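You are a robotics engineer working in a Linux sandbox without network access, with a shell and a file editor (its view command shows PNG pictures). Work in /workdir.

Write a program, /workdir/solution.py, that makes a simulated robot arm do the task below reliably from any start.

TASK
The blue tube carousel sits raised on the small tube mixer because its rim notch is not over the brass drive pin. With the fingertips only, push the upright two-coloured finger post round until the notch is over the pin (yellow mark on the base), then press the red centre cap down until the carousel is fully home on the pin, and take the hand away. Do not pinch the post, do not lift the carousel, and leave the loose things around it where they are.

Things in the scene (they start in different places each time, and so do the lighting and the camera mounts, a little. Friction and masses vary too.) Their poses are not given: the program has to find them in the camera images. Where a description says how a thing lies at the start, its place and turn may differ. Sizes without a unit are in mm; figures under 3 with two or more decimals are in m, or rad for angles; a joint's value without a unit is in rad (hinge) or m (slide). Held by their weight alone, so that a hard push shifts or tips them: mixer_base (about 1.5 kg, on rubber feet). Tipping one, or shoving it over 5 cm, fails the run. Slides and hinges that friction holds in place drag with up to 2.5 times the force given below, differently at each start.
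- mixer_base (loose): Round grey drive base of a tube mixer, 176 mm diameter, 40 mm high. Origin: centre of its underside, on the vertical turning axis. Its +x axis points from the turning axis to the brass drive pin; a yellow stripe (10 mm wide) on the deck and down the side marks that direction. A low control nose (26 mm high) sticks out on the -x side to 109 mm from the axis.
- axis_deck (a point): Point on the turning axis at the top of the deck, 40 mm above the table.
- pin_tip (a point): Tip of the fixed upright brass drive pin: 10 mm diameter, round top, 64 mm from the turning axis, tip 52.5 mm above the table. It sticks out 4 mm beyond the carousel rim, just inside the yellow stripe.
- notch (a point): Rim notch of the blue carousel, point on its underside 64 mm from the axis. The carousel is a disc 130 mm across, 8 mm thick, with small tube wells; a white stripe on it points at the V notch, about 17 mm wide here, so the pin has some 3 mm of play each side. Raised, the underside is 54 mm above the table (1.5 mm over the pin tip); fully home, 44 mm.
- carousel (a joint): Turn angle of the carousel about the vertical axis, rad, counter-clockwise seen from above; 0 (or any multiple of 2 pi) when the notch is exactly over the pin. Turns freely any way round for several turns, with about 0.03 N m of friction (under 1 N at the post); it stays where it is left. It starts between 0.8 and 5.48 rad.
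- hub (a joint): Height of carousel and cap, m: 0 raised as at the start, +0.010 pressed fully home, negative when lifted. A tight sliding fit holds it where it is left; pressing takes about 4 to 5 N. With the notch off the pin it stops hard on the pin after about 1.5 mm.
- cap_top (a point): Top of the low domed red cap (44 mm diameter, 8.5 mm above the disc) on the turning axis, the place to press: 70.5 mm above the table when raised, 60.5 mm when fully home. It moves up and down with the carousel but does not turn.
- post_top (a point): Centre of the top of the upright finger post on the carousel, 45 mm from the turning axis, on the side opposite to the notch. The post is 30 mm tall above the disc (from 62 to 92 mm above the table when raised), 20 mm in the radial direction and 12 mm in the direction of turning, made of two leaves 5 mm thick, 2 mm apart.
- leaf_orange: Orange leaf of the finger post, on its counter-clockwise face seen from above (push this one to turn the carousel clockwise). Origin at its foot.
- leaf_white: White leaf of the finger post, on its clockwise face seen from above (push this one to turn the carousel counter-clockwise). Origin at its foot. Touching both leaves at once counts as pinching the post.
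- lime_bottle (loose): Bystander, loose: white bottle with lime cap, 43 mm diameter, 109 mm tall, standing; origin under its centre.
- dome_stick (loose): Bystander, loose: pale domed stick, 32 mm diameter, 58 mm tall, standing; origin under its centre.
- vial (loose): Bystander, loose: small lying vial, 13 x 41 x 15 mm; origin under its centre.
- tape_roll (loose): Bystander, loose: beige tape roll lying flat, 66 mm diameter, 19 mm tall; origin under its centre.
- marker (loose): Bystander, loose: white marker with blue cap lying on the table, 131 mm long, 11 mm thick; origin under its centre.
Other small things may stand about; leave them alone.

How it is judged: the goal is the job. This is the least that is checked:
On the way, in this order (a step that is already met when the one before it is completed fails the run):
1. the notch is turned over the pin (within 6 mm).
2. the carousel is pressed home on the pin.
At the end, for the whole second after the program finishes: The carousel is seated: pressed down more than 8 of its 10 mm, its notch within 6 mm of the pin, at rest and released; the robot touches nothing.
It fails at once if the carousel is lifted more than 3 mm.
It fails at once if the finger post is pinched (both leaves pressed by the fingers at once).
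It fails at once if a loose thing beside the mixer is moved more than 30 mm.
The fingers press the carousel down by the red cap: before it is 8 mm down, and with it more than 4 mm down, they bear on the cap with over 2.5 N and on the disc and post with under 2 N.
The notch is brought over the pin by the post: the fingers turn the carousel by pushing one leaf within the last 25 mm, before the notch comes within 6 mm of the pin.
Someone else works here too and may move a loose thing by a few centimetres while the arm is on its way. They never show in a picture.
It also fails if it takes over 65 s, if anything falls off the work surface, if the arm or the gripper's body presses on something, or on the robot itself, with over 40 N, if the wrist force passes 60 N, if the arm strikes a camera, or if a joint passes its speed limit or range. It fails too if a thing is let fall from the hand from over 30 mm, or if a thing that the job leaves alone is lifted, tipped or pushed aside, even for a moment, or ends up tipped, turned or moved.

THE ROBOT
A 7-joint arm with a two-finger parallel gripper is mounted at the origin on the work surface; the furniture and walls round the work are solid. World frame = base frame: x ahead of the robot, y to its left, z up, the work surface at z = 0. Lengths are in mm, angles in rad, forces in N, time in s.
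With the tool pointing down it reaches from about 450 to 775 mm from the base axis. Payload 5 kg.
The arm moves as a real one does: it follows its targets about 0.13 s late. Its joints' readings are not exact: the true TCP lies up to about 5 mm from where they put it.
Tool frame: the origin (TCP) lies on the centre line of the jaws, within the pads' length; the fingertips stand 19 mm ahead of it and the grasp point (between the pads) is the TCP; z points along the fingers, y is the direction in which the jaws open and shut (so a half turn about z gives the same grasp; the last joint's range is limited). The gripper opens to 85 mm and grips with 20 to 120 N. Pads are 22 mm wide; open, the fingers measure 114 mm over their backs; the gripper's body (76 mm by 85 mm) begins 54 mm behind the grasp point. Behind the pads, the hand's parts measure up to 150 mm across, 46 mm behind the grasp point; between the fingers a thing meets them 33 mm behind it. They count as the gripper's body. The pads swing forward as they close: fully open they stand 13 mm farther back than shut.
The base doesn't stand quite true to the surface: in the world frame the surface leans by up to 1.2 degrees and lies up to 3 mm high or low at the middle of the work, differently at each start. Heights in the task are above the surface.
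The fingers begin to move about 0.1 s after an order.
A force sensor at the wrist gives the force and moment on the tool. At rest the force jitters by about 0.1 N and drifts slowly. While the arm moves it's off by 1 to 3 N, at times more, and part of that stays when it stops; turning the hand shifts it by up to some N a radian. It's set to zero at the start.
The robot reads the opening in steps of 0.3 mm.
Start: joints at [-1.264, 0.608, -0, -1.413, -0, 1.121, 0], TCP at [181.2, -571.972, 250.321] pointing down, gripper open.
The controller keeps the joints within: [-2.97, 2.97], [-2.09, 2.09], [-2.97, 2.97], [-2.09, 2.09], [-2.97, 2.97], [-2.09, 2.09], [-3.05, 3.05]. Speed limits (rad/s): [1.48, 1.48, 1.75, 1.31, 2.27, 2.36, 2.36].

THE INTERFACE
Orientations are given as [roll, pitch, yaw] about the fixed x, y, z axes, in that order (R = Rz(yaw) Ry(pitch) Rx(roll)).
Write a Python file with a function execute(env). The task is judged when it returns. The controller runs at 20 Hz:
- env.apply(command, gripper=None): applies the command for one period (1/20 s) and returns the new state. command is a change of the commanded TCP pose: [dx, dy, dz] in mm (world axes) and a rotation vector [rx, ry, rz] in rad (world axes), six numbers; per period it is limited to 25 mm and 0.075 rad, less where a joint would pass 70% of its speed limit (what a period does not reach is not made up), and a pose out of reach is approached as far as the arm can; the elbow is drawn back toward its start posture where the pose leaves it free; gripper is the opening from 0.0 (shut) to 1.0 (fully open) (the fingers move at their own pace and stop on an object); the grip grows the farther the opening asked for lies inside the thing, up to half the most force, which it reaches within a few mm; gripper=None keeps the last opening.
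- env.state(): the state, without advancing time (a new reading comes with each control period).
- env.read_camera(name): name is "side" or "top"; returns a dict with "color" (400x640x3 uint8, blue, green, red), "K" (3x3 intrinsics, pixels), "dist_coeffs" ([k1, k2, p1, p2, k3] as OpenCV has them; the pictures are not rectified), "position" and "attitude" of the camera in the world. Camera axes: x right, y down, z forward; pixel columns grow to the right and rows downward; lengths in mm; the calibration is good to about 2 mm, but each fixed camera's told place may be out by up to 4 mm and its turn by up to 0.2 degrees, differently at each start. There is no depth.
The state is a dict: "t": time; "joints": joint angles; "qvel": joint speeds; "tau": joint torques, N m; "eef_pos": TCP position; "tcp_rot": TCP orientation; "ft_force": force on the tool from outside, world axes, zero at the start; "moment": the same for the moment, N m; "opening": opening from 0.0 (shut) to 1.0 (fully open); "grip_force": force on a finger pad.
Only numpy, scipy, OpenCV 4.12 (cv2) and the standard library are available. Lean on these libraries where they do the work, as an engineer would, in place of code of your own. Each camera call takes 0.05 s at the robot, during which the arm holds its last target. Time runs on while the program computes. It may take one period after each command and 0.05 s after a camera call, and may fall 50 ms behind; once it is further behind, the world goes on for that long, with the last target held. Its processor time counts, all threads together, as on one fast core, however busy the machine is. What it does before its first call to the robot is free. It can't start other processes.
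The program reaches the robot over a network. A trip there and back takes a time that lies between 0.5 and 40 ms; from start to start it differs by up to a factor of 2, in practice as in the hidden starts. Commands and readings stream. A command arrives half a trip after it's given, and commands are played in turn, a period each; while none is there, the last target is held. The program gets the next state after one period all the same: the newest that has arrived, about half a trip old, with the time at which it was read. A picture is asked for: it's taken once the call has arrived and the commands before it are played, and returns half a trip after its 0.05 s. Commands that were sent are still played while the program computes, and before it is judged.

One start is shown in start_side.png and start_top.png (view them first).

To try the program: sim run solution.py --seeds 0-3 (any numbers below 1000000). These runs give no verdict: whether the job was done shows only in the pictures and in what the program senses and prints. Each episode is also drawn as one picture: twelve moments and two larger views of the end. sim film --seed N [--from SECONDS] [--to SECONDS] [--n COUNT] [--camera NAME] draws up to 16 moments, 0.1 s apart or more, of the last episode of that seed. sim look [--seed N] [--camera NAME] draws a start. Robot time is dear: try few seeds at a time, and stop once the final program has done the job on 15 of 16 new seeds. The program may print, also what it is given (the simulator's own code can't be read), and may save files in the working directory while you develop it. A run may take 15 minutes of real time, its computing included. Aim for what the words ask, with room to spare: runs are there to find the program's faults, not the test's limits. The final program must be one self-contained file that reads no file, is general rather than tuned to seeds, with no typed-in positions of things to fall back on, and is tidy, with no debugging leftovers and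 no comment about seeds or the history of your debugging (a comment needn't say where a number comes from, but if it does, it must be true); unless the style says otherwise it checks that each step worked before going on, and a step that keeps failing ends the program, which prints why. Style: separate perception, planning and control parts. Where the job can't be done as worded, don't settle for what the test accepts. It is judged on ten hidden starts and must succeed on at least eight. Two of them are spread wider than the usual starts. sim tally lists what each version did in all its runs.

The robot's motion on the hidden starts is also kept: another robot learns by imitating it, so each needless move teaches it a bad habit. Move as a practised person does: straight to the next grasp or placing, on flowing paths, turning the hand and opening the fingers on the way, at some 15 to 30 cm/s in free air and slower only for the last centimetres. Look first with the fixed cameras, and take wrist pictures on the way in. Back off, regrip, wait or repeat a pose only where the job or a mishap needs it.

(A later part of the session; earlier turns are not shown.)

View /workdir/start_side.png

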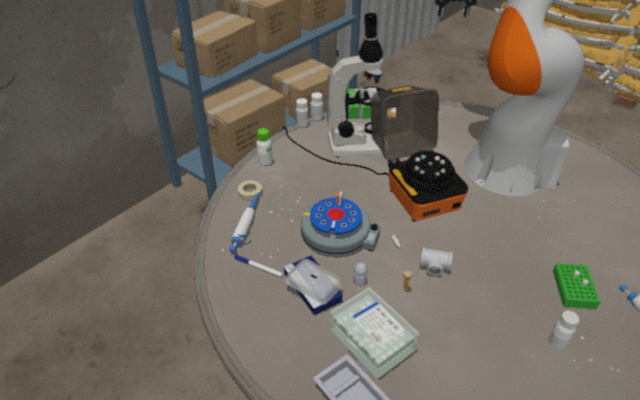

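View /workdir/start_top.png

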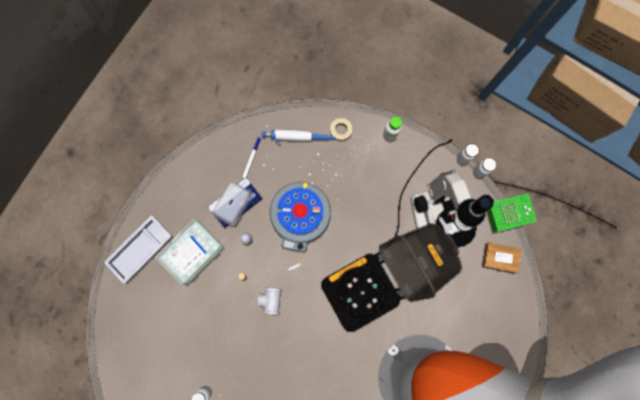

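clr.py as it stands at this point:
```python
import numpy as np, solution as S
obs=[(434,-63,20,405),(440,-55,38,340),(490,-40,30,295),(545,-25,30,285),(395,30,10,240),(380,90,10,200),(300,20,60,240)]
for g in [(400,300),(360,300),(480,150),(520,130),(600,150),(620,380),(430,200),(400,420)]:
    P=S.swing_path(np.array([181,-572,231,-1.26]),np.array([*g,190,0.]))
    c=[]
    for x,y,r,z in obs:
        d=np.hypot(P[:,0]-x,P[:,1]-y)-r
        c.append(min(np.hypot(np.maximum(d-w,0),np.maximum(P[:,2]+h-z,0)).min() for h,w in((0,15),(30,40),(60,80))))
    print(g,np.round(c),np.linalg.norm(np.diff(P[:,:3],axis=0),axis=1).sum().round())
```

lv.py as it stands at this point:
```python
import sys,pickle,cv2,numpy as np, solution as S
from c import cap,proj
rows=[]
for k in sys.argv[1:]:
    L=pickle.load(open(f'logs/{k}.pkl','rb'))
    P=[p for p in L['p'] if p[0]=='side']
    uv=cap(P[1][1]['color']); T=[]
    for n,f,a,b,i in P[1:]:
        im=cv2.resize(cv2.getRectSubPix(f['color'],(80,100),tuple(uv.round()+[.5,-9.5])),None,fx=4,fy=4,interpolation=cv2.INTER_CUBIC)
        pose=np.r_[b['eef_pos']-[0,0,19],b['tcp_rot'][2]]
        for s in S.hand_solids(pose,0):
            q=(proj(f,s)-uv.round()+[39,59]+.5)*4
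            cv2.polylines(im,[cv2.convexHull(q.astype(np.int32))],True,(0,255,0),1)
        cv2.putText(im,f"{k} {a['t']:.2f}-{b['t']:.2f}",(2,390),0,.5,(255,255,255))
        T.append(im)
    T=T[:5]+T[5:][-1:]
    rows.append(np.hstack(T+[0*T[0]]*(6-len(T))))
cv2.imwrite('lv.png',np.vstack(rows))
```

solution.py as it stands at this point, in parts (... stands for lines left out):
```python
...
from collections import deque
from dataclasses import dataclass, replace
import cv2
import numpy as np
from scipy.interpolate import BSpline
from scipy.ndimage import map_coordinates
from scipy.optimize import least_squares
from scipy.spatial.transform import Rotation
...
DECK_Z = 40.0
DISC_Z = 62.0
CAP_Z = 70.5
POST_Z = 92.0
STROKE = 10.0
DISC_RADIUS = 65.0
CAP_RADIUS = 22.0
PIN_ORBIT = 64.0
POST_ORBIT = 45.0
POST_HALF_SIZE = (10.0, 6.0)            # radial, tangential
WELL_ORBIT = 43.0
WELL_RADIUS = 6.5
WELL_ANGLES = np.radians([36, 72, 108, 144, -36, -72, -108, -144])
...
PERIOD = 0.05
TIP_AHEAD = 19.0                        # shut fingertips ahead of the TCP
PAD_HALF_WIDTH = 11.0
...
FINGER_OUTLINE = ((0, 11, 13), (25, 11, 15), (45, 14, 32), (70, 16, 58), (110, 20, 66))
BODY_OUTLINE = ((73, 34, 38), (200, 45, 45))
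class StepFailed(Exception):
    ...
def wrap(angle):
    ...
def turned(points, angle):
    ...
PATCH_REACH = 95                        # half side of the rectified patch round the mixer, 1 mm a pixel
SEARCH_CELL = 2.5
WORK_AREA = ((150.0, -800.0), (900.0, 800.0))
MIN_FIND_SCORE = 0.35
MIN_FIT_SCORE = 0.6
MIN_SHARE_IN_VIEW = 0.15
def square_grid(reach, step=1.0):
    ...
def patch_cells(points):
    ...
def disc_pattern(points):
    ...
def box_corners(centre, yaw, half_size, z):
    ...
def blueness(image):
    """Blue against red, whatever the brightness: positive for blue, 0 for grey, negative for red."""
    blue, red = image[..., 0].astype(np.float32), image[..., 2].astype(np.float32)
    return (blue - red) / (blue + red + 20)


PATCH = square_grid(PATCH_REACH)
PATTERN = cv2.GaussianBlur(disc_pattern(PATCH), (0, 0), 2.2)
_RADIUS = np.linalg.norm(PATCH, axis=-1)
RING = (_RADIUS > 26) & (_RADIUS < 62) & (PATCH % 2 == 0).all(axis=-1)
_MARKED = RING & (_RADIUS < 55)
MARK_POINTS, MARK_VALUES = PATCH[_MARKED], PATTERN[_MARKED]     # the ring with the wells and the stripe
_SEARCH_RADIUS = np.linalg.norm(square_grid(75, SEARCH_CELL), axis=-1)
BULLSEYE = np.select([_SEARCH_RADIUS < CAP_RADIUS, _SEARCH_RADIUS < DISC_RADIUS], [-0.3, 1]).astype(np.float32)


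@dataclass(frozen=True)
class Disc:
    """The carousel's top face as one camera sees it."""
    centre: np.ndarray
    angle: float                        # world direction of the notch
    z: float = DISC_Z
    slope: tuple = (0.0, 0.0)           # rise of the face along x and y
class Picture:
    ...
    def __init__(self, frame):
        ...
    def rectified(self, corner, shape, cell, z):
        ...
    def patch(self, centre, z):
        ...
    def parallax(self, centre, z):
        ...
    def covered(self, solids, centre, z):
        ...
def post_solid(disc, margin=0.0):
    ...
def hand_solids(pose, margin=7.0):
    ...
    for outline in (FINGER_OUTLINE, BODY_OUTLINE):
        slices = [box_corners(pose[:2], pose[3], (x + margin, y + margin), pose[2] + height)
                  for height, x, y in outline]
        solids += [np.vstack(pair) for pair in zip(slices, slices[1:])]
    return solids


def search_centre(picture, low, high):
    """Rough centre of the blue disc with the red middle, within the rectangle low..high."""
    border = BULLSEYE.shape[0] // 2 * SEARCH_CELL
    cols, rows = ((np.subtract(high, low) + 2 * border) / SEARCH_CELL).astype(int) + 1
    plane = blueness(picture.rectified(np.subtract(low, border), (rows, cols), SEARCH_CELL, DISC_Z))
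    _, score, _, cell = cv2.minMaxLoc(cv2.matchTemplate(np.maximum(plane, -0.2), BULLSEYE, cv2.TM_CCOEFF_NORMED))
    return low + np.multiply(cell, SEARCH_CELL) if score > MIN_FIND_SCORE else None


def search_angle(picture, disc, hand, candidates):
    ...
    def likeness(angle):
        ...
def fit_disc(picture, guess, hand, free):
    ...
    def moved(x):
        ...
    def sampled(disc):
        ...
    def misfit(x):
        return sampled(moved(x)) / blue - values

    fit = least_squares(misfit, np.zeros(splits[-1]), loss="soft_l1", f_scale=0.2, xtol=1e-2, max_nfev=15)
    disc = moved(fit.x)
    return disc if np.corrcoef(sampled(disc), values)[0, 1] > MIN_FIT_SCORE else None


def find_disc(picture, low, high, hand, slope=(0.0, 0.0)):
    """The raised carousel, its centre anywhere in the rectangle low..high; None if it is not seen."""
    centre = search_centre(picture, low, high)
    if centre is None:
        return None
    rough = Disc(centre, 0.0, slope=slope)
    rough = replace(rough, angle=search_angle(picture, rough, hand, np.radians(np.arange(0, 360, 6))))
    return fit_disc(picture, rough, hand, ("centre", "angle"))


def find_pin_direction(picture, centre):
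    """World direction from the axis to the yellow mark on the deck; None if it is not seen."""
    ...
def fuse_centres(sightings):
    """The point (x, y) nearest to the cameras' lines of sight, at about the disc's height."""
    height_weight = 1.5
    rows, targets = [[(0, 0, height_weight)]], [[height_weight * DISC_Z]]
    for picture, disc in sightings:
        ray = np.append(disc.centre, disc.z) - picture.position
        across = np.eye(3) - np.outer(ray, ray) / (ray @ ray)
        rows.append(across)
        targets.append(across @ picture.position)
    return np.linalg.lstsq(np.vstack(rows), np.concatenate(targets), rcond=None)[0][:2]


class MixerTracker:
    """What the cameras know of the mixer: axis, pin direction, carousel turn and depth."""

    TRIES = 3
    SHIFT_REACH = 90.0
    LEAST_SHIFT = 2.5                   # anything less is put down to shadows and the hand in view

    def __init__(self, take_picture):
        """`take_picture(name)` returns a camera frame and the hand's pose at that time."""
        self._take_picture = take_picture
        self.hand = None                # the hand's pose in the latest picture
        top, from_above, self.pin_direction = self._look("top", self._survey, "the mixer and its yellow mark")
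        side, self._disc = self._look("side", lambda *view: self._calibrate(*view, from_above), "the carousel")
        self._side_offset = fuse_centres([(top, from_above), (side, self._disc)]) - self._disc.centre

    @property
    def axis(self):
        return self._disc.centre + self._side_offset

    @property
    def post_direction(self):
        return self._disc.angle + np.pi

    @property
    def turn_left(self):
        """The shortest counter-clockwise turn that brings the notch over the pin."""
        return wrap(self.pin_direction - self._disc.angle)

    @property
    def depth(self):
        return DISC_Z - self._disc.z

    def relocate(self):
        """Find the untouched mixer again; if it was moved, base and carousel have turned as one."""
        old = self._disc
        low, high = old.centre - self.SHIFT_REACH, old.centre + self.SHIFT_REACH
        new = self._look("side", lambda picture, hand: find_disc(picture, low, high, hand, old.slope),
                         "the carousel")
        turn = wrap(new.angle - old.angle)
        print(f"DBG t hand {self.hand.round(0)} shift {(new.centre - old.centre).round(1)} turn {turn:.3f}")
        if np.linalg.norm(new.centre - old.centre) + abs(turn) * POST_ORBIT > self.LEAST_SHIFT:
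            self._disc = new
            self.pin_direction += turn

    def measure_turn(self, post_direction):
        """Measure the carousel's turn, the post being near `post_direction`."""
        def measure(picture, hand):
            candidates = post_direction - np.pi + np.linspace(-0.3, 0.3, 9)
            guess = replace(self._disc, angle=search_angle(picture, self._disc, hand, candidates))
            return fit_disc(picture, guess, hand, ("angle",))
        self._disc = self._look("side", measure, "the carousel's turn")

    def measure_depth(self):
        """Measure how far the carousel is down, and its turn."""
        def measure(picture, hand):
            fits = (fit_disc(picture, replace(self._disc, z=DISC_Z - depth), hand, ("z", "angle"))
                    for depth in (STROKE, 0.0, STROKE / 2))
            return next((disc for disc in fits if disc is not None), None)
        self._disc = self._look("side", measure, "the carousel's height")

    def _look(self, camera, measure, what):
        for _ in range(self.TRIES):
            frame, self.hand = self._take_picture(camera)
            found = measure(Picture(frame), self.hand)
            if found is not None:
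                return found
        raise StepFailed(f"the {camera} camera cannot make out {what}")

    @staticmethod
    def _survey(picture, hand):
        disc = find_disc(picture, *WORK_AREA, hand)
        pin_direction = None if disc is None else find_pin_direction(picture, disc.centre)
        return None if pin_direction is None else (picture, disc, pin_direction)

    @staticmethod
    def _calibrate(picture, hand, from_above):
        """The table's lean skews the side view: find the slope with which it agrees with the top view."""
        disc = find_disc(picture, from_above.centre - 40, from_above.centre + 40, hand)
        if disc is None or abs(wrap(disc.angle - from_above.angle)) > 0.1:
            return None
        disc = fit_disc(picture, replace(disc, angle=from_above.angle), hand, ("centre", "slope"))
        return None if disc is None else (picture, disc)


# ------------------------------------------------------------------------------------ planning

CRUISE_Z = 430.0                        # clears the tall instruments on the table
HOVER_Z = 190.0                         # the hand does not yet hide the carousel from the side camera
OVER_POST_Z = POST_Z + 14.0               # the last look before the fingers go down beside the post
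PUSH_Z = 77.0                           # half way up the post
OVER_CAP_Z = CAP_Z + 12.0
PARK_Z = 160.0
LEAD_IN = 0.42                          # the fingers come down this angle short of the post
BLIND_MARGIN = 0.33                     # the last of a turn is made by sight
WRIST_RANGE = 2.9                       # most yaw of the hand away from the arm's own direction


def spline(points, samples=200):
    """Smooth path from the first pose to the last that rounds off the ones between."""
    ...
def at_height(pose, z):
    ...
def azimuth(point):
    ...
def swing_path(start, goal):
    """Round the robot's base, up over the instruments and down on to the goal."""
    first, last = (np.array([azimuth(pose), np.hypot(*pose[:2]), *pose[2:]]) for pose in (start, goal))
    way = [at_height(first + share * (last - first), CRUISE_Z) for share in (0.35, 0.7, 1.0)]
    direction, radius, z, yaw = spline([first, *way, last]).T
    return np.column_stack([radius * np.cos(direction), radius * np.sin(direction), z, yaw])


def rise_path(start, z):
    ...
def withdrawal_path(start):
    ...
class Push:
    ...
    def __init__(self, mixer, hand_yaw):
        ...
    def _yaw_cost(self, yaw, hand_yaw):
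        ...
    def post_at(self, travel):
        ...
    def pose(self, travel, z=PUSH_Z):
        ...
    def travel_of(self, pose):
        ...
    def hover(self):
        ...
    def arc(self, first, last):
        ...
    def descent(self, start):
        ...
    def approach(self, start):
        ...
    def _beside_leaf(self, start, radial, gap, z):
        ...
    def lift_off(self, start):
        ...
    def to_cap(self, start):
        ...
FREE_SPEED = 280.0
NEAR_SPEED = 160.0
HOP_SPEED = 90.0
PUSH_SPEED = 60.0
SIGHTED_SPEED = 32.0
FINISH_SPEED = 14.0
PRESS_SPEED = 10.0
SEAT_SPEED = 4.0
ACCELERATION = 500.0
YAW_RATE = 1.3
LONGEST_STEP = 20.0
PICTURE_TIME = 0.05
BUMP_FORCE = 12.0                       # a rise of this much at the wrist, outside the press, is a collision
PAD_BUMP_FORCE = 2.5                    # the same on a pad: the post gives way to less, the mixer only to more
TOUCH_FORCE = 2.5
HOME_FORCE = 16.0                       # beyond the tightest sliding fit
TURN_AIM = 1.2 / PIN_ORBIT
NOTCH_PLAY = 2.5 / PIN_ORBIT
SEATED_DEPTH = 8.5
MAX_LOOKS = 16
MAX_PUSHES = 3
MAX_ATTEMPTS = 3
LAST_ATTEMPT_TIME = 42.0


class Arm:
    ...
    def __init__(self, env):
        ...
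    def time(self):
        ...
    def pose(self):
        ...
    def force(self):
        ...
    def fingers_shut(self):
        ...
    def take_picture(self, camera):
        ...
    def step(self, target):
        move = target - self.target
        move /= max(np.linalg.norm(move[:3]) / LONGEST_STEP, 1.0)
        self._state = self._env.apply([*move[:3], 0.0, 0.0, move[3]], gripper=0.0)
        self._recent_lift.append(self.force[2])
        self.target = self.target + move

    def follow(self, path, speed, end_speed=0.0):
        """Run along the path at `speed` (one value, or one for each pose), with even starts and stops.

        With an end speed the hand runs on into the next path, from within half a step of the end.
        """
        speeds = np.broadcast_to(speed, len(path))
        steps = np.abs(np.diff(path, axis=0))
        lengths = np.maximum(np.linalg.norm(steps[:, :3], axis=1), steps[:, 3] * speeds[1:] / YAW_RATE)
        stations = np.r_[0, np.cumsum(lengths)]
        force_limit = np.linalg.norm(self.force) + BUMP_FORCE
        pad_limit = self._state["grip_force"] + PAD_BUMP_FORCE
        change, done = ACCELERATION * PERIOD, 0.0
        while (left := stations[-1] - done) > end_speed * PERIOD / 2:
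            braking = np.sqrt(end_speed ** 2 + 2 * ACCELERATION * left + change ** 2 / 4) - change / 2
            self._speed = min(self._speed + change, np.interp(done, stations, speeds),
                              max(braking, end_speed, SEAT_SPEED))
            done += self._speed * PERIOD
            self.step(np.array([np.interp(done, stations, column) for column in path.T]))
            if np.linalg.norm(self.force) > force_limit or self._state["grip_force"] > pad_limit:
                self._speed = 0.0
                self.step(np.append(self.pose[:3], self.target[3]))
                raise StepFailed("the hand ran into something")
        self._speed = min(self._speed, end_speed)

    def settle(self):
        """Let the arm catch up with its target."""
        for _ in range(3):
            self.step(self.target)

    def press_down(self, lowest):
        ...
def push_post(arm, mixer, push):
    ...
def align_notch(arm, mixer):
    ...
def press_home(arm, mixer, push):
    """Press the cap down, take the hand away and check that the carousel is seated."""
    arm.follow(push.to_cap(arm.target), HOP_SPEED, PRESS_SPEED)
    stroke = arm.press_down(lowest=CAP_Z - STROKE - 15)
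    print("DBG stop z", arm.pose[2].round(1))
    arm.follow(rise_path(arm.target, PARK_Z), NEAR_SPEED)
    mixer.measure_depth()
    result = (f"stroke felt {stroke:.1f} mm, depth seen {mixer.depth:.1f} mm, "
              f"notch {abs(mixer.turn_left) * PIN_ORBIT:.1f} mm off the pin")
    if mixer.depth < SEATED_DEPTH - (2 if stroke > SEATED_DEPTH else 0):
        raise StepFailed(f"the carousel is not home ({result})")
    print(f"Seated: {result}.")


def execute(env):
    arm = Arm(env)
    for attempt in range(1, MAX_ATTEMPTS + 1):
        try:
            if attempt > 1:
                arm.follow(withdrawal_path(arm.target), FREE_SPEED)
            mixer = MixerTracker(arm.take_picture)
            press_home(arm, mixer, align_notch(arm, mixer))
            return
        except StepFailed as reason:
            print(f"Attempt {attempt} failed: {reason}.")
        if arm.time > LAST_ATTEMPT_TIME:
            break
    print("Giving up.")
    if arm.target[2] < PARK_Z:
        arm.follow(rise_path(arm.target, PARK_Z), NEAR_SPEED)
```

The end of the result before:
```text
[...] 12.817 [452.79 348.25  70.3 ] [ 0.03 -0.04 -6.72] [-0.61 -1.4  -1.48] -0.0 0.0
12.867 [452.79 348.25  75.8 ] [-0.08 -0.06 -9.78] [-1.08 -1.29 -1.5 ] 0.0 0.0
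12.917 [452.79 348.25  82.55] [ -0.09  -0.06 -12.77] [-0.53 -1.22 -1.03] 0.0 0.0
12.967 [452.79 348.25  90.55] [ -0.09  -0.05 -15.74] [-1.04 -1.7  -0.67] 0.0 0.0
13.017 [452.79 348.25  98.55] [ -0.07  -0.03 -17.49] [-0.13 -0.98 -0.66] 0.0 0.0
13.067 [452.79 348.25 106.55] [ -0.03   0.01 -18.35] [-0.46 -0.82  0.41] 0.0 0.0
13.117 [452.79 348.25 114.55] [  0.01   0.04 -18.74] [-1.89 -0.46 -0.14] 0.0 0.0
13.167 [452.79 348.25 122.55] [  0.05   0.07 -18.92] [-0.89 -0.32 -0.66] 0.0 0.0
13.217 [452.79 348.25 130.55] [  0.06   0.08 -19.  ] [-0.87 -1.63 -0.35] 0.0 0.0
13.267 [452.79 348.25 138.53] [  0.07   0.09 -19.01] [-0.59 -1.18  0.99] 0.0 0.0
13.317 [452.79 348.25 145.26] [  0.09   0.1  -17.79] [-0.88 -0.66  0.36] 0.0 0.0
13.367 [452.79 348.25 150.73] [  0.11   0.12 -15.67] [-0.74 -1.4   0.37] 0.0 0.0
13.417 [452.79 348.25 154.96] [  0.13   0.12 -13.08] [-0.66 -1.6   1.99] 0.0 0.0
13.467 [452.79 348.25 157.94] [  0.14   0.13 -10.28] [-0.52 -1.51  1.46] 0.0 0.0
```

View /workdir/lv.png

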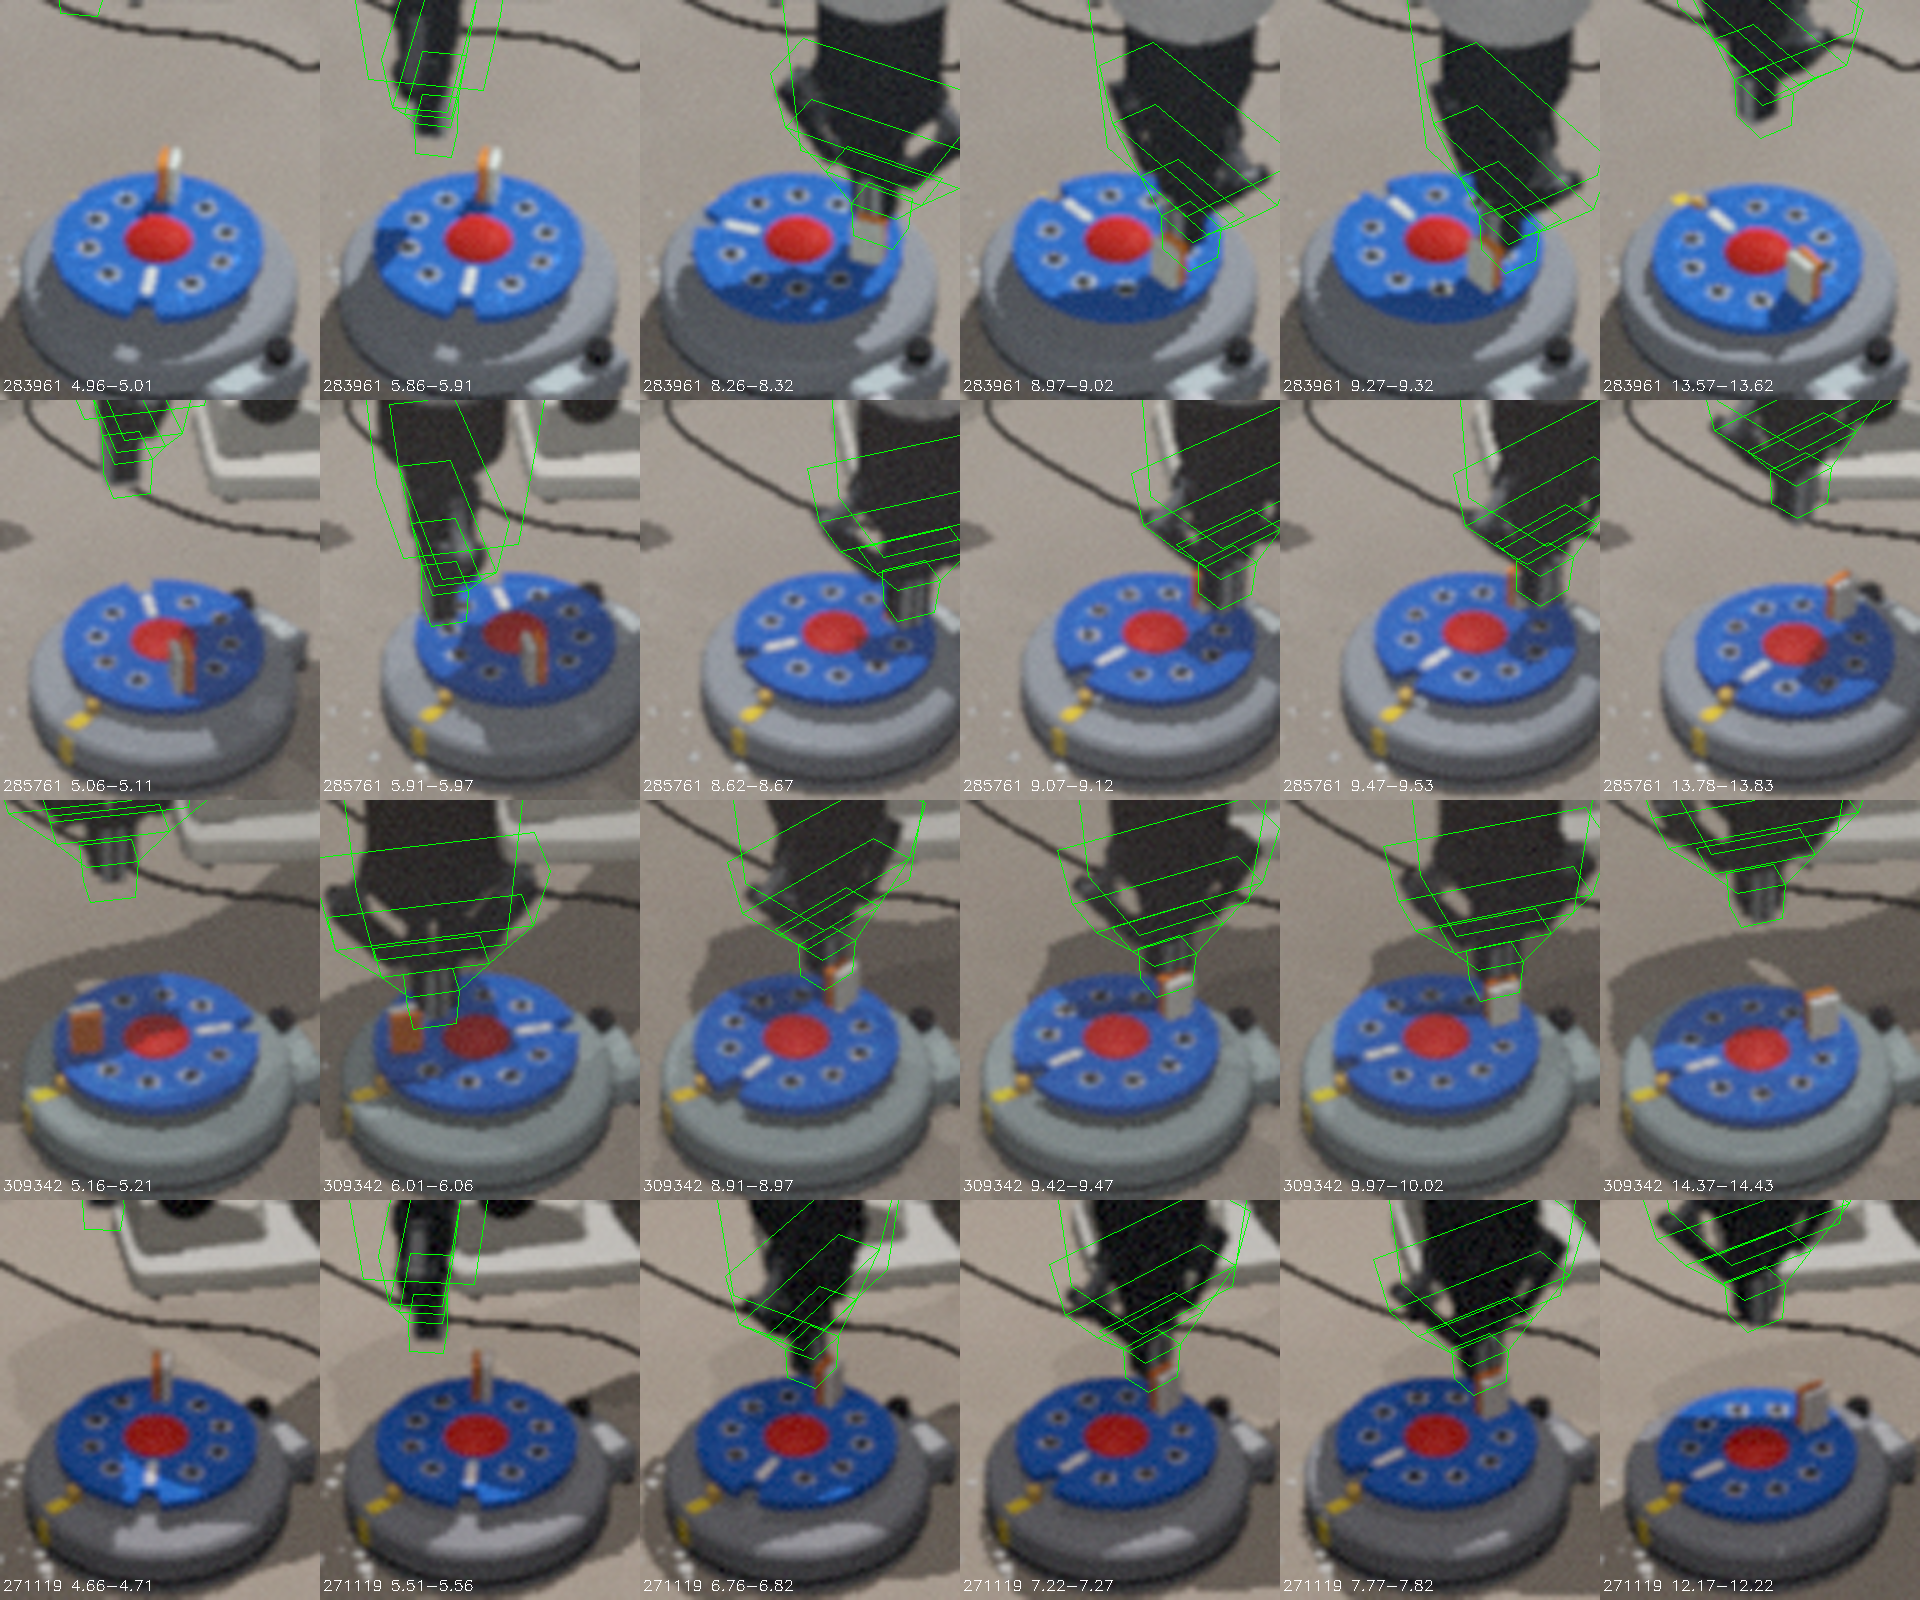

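```bash
cd /workdir; python - <<'E'
s=open('solution.py').read()
def R(a,b):
    global s
    assert s.count(a)==1,a
    s=s.replace(a,b)
R('''def find_disc(picture, low, high, hand, slope=(0.0, 0.0)):
    """The raised carousel, its centre anywhere in the rectangle low..high; None if it is not seen."""
    centre = search_centre(picture, low, high)
    if centre is None:
        return None
    rough = Disc(centre, 0.0, slope=slope)
''','''def find_disc(picture, low, high, hand, z, slope=(0.0, 0.0)):
    """The carousel, its top at height z and its centre in the rectangle low..high; None if it is not seen."""
    centre = search_centre(picture, low, high, z)
    if centre is None:
        return None
    rough = Disc(centre, 0.0, z, slope)
''')
R("def search_centre(picture, low, high):","def search_centre(picture, low, high, z):")
R("SEARCH_CELL, DISC_Z))","SEARCH_CELL, z))")
R("    z: float = DISC_Z\n","    z: float\n")
R("[[height_weight * DISC_Z]]","[[height_weight * sightings[0][1].z]]")
a=s.index("class MixerTracker"); b=s.index("# ------------------------------------------------------------------------------------ planning")
s=s[:a]+'''class MixerTracker:
    """What the cameras know of the mixer: axis, pin direction, carousel turn and depth."""

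    TRIES = 3
    SIDE_REACH = 40.0                   # how far the two cameras may disagree
    SHIFT_REACH = 90.0                  # how far someone may have moved the mixer
    LEAST_SHIFT = 2.5                   # anything less is put down to shadows and the hand in view

    def __init__(self, take_picture):
        """`take_picture(name)` returns a camera frame and the hand's pose at that time."""
        self._take_picture = take_picture
        self._disc = Disc(np.full(2, np.nan), np.nan, DISC_Z)   # as the side camera sees it
        self._side_offset = None
        self.pin_direction = None
        self.hand = None                # the hand's pose in the latest picture

    @property
    def axis(self):
        return self._disc.centre + self._side_offset

    @property
    def post_direction(self):
        return self._disc.angle + np.pi

    @property
    def turn_left(self):
        """The shortest turn, counter-clockwise positive, that brings the notch over the pin."""
        return wrap(self.pin_direction - self._disc.angle)

    @property
    def depth(self):
        return DISC_Z - self._disc.z

    def survey(self):
        """Find the mixer with both cameras; the arm must be out of the top camera's way."""
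        def from_top(picture, hand):
            disc = find_disc(picture, *WORK_AREA, hand, self._disc.z)
            pin_direction = None if disc is None else find_pin_direction(picture, disc.centre)
            return None if pin_direction is None else (picture, disc, pin_direction)

        def from_side(picture, hand):
            disc = find_disc(picture, above.centre - self.SIDE_REACH, above.centre + self.SIDE_REACH, hand, above.z)
            if disc is None or abs(wrap(disc.angle - above.angle)) > 0.1:
                return None
            # The table's lean skews the side view: find the slope with which it agrees with the top view.
            disc = fit_disc(picture, replace(disc, angle=above.angle), hand, ("centre", "slope"))
            return None if disc is None else (picture, disc)

        top, above, self.pin_direction = self._look("top", from_top, "the mixer and its yellow mark")
        side, self._disc = self._look("side", from_side, "the carousel")
        self._side_offset = fuse_centres([(top, above), (side, self._disc)]) - self._disc.centre

    def relocate(self):
        """Find the untouched mixer again; if it was moved, base and carousel have turned as one."""
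        def measure(picture, hand):
            return find_disc(picture, old.centre - self.SHIFT_REACH, old.centre + self.SHIFT_REACH, hand,
                             old.z, old.slope)

        old = self._disc
        new = self._look("side", measure, "the carousel")
        turn = wrap(new.angle - old.angle)
        if np.linalg.norm(new.centre - old.centre) + abs(turn) * POST_ORBIT > self.LEAST_SHIFT:
            self._disc = new
            self.pin_direction += turn

    def measure_turn(self, post_direction):
        """Measure the carousel's turn, the post being within half a well's spacing of `post_direction`."""
        def measure(picture, hand):
            candidates = post_direction - np.pi + np.linspace(-0.3, 0.3, 9)
            guess = replace(self._disc, angle=search_angle(picture, self._disc, hand, candidates))
            return fit_disc(picture, guess, hand, ("angle",))

        self._disc = self._look("side", measure, "the carousel's turn")

    def measure_depth(self):
        """Measure how far the carousel is down, and its turn."""
        def measure(picture, hand):
            fits = (fit_disc(picture, replace(self._disc, z=DISC_Z - depth), hand, ("z", "angle"))
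                    for depth in (STROKE, STROKE / 2, 0.0))
            return next((disc for disc in fits if disc is not None), None)

        self._disc = self._look("side", measure, "the carousel's height")

    def _look(self, camera, measure, what):
        for _ in range(self.TRIES):
            frame, self.hand = self._take_picture(camera)
            found = measure(Picture(frame), self.hand)
            if found is not None:
                return found
        raise StepFailed(f"the {camera} camera cannot make out {what}")


'''+s[b:]
R('''    way = [at_height(first + share * (last - first), CRUISE_Z) for share in (0.35, 0.7, 1.0)]
''','''    way = np.array([at_height(first + share * (last - first), CRUISE_Z) for share in (0.35, 0.7, 1.0)])
    way[:, 1] = np.minimum(way[:, 1], CRUISE_REACH)
''')
R("HOVER_Z = 190.0 ","CRUISE_REACH = 640.0                    # keeps the elbow bent at that height\nHOVER_Z = 190.0 ")
R("# the hand does not yet hide the carousel from the side camera","# first check on the way down that the mixer is still there")
R("# the last look before the fingers go down beside the post","# last check, before the fingers go down beside the post")
R("    if mixer.depth < SEATED_DEPTH - (2 if stroke > SEATED_DEPTH else 0):","    if mixer.depth < SEATED_DEPTH:")
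R("SEATED_DEPTH = 8.5","SEATED_DEPTH = 8.2")
R("            mixer = MixerTracker(arm.take_picture)\n","            mixer.survey()\n")
R("    arm = Arm(env)\n","    arm = Arm(env)\n    mixer = MixerTracker(arm.take_picture)\n")
R("            if attempt > 1:\n","            if attempt > 1 and arm.target[2] < HOVER_Z + 20:\n")
open('solution.py','w').write(s)
E
cat > kin.py <<'E'
import numpy as np, solution as S, types
class E:
    def __init__(s): s.p=np.array([181.2,-572,250.3]); s.y=-1.264; s.Q=[]; s.t=0
    def state(s): return dict(t=s.t,eef_pos=s.p.copy(),tcp_rot=[np.pi,0,S.wrap(s.y)],ft_force=np.zeros(3),opening=0,grip_force=0)
    def apply(s,c,gripper):
        assert abs(c[5])<.075
        s.p+=c[:3]; s.y+=c[5]; s.t+=.05
        r=np.hypot(*s.p[:2]); h=s.p[2]+280.4-360; d2=r*r+h*h
        q4=np.arccos((d2-336400)/336000); q2=np.arctan2(r,h)-np.arctan2(400*np.sin(q4),420+400*np.cos(q4))
        q1=np.arctan2(s.p[1],s.p[0]); s.Q.append([q1,q2,q4,np.pi-q2-q4,q1-s.y]); return s.state()
rng=np.random.default_rng(0)
for ax in [(390,270),(380,340),(500,150),(620,160),(560,340),(600,390)]:
    V=[];M=[];T=[]
    for k in range(60):
        m=types.SimpleNamespace(axis=np.array(ax,float),post_direction=rng.uniform(-4,7),turn_left=rng.choice([-1,1])*rng.uniform(.8,3.14))
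        e=E(); a=S.Arm(e); a.follow(S.swing_path(a.target,S.Push(m,a.target[3]).hover()),S.FREE_SPEED,S.NEAR_SPEED)
        p=S.Push(m,a.target[3]); d=p.descent(a.target); a.follow(d,np.linspace(160,60,len(d)),60)
        p=S.Push(m,a.target[3]); a.follow(p.approach(a.target),60,32); a.follow(p.arc(p.travel_of(a.target),p.length+.15),32); a.follow(p.to_cap(a.target),90)
        Q=np.array(e.Q); V.append((np.abs(np.diff(Q,axis=0))/.05/[1.48,1.48,1.31,2.36,2.36]).max(0)); M.append(np.abs(Q).max(0)); T.append(e.t)
    print(ax,np.max(V,0).round(2),np.max(M,0).round(2),round(max(T),1))
E
python kin.py; python clr.py
cat > inj.py <<'E'

_s=MixerTracker.survey; _n=[0]
def _sv(self):
    _s(self); _n[0]+=1
    if _n[0]==1: self.pin_direction-=np.sign(self.turn_left)*ERR
MixerTracker.survey=_sv
E
cat > inj2.py <<'E'

_ts=Arm.settle; _k=[0]
_pp=push_post
def push_post(arm,mixer,push):
    _k[0]+=1
    if _k[0]==1: mixer.pin_direction+=push.sense*0.12
    _pp(arm,mixer,push)
    if _k[0]==1: mixer.pin_direction-=push.sense*0.12
E
(cat solution.py tail.py inj.py; echo ERR=0.2) > f1.py; (cat solution.py tail.py inj.py; echo ERR=0.07) > f3.py; cat solution.py tail.py inj2.py > f2.py
sim run f1.py --seeds 23; sim run f2.py --seeds 24; sim run f3.py --seeds 25
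```

```text
(390, 270) [0.41 0.27 0.41 0.31 0.59] [1.26 0.69 2.05 1.52 2.9 ] 10.3
(380, 340) [0.39 0.25 0.38 0.29 0.58] [1.26 0.75 1.95 1.54 2.9 ] 10.7
(500, 150) [0.38 0.24 0.4  0.29 0.58] [1.26 0.77 1.91 1.55 2.9 ] 9.9
(620, 160) [0.32 0.24 0.37 0.26 0.57] [1.26 0.99 1.53 1.63 2.82] 10.0
(560, 340) [0.31 0.26 0.36 0.25 0.57] [1.26 1.02 1.47 1.63 2.9 ] 10.6
(600, 390) [0.3  0.38 0.38 0.22 0.57] [1.26 1.19 1.41 1.63 2.9 ] 10.8
(400, 300) [ 69. 100. 135. 145. 180. 131. 158.] 1263.0
(360, 300) [ 56.  94. 135. 145. 183. 131. 147.] 1264.0
(480, 150) [62. 86. 79. 76. 58. 57. 83.] 1093.0
(520, 130) [ 77.  79.  62.  46.  71.  75. 106.] 1084.0
(600, 150) [113. 137. 108.  73. 148. 147. 187.] 1137.0
(620, 380) [132. 169. 170. 153. 290. 287. 320.] 1364.0
(430, 200) [ 49.  92. 135. 142.  84.  59.  83.] 1141.0
(400, 420) [ 99. 129. 145. 145. 252. 246. 272.] 1420.0
seed 23: ran (35.83 s)
  peaks (forces smoothed over 0.04 s; joint_speed as a share of its limit): {'wrist_N': 30.4, 'joint_speed': 0.45}; upsets: ['mixer_base was moved 27 mm at 4.2 s']
  printed:
    DBG [529.8 217.1] -1.497 2.221
    DBG t 7.72 now 1.889 left 0.529 goal 2.290 nominal 2.221
    DBG t 8.27 now 2.220 left 0.131 goal 2.273 nominal 2.221
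    DBG t 8.68 now 2.273 left -0.027 goal 2.242 nominal 2.221
    DBG stop z 73.6
    Attempt 1 failed: the carousel is not home (stroke felt 4.1 mm, depth seen 3.9 mm, notch 2.9 mm off the pin).
    DBG [551.4 233.6] -1.301 0.162
    DBG t 18.69 now -0.185 left 0.161 goal -0.143 nominal 0.162
    DBG t 19.04 now -0.143 left 0.160 goal 0.012 nominal 0.162
    DBG t 19.25 now -0.058 left 0.161 goal 0.047 nominal 0.162
    DBG t 19.85 now 0.047 left 0.160 goal 0.198 nominal 0.162
    DBG t 20.05 now 0.128 left 0.104 goal 0.175 nominal 0.162
    DBG t 20.46 now 0.175 left -0.006 goal 0.164 nominal 0.162
    DBG stop z 66.6
    Attempt 2 failed: the hand ran into something.
    DBG [550.4 235.6] -1.278 0.011
    DBG t 30.67 now -0.319 left 0.006 goal -0.378 nominal 0.011
    DBG t 30.88 now -0.319 left 0.006 goal -0.316 nominal 0.011
    DBG stop z 66.6
    Attempt 3 failed: the hand ran into something.
    Giving up.
    log 267928
seed 23 drawn, picture: /workdir/pics/film_24_23.png
1 run
seed 24: ran (20.35 s)
  peaks (forces smoothed over 0.04 s; joint_speed as a share of its limit): {'wrist_N': 19.43, 'joint_speed': 0.49}; upsets: ['mixer_base was moved 35 mm at 4.7 s']
  printed:
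    DBG [491.5 246.4] 0.098 -2.923
    DBG t 8.77 now 2.593 left 0.518 goal 2.996 nominal 2.923
    DBG t 9.32 now 2.926 left 0.166 goal 3.016 nominal 2.923
    DBG t 9.88 now 3.016 left 0.012 goal 3.024 nominal 2.923
    DBG t 12.32 now -0.225 left 0.120 goal -0.217 nominal 0.108
    DBG t 12.58 now -0.217 left 0.112 goal -0.109 nominal 0.108
    DBG t 13.18 now -0.109 left 0.113 goal 0.001 nominal 0.108
    DBG t 13.79 now 0.001 left 0.111 goal 0.109 nominal 0.108
    DBG t 14.39 now 0.109 left 0.041 goal 0.145 nominal 0.108
    DBG t 14.75 now 0.145 left 0.004 goal 0.145 nominal 0.108
    DBG stop z 61.8
    Seated: stroke felt 10.4 mm, depth seen 9.8 mm, notch 0.5 mm off the pin.
    log 276383
seed 24 drawn, picture: /workdir/pics/film_25_24.png
1 run
seed 25: ran (13.12 s)
  peaks (forces smoothed over 0.04 s; joint_speed as a share of its limit): {'wrist_N': 21.61, 'joint_speed': 0.46}
  printed:
    DBG [537.5 220.6] -0.35 -0.746
    DBG t 6.52 now 0.416 left 0.498 goal 0.814 nominal 0.746
    DBG t 7.07 now 0.744 left 0.157 goal 0.824 nominal 0.746
    DBG t 7.57 now 0.824 left 0.016 goal 0.835 nominal 0.746
    DBG stop z 63.0
    Seated: stroke felt 10.7 mm, depth seen 10.0 mm, notch 1.1 mm off the pin.
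    log 298000
seed 25 drawn, picture: /workdir/pics/film_26_25.png
1 run
```

```bash
cd /workdir; python - <<'E'
s=open('solution.py').read()
def R(a,b):
    global s
    assert s.count(a)==1,a
    s=s.replace(a,b)
R("    def follow(self, path, speed, end_speed=0.0):","    def follow(self, path, speed, end_speed=0.0, guarded=True):")
R('''from within half a step of the end.
''','''from within half a step of the end.
        A guarded move stops at a collision; a move that backs out of a contact must not be guarded.
''')
R('''            if np.linalg.norm(self.force) > force_limit or self._state["grip_force"] > pad_limit:''',
'''            if guarded and (np.linalg.norm(self.force) > force_limit or self._state["grip_force"] > pad_limit):''')
R('''    print("DBG stop z", arm.pose[2].round(1))
    arm.follow(rise_path(arm.target, PARK_Z), NEAR_SPEED)
''','''    arm.rise()
''')
R('''    def settle(self):''','''    def rise(self):
        """Take the hand straight up, out of any contact and clear of the mixer."""
        if self.target[2] < PARK_Z:
            self.follow(rise_path(self.target, PARK_Z), NEAR_SPEED, guarded=False)

    def settle(self):''')
s=s[:s.index("def execute")]+'''def execute(env):
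    arm = Arm(env)
    mixer = MixerTracker(arm.take_picture)
    arm_in_view = False
    for attempt in range(1, MAX_ATTEMPTS + 1):
        try:
            if arm_in_view:
                arm.follow(withdrawal_path(arm.target), FREE_SPEED)
                arm_in_view = False
            mixer.survey()
            arm_in_view = True
            push = align_notch(arm, mixer)
            press_home(arm, mixer, push)
            return
        except StepFailed as reason:
            print(f"Attempt {attempt} failed: {reason}.")
            arm.rise()
        if arm.time > LAST_ATTEMPT_TIME:
            break
    print("Giving up.")
'''
open('solution.py','w').write(s)
E
python lv.py 267928
cat > w.py <<'E'
import pickle,numpy as np, solution as S, cv2
L=pickle.load(open('logs/267928.pkl','rb')); P=L['p']
pose=lambda s:np.r_[s['eef_pos']-[0,0,19],s['tcp_rot'][2]]
it=iter(P); m=S.MixerTracker(lambda n:(lambda p:(p[1],pose(p[2])))(next(it)))
m.survey(); m.relocate(); m.relocate(); T=[]
for p,a in zip(P[4:7],(.53,.13,-.03)):
    pic=S.Picture(p[1]); h=pose(p[2]); g=S.replace(m._disc,angle=-1.497-a)
    r=[S.fit_disc(pic,S.replace(g,angle=g.angle+e),h,('angle',)) for e in(-.04,0,.04)]
    print([round(S.wrap(-1.497-d.angle),3) for d in r])
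    b=S.blueness(pic.patch(g.centre,62)); hid=pic.covered([S.post_solid(g,5),*S.hand_solids(h)],g.centre,62)
    im=cv2.cvtColor(np.clip(b*400,0,255).astype(np.uint8),8); im[hid,0]=255
    im=cv2.resize(im,None,fx=3,fy=3)
    for w in S.WELL_ANGLES: cv2.circle(im,tuple(((S.turned((43,0),w+r[1].angle)+95.5)*3).astype(int)),2,(0,0,255),-1)
    T.append(im)
cv2.imwrite('w.png',np.vstack([cv2.imread('lv.png')[:,:1719],np.hstack(T)]))
E
python w.py
```

View /workdir/w.png

```text
[np.float64(0.531), np.float64(0.531), np.float64(0.532)]
[np.float64(0.134), np.float64(0.133), np.float64(0.131)]
[np.float64(-0.029), np.float64(-0.026), np.float64(-0.024)]
```

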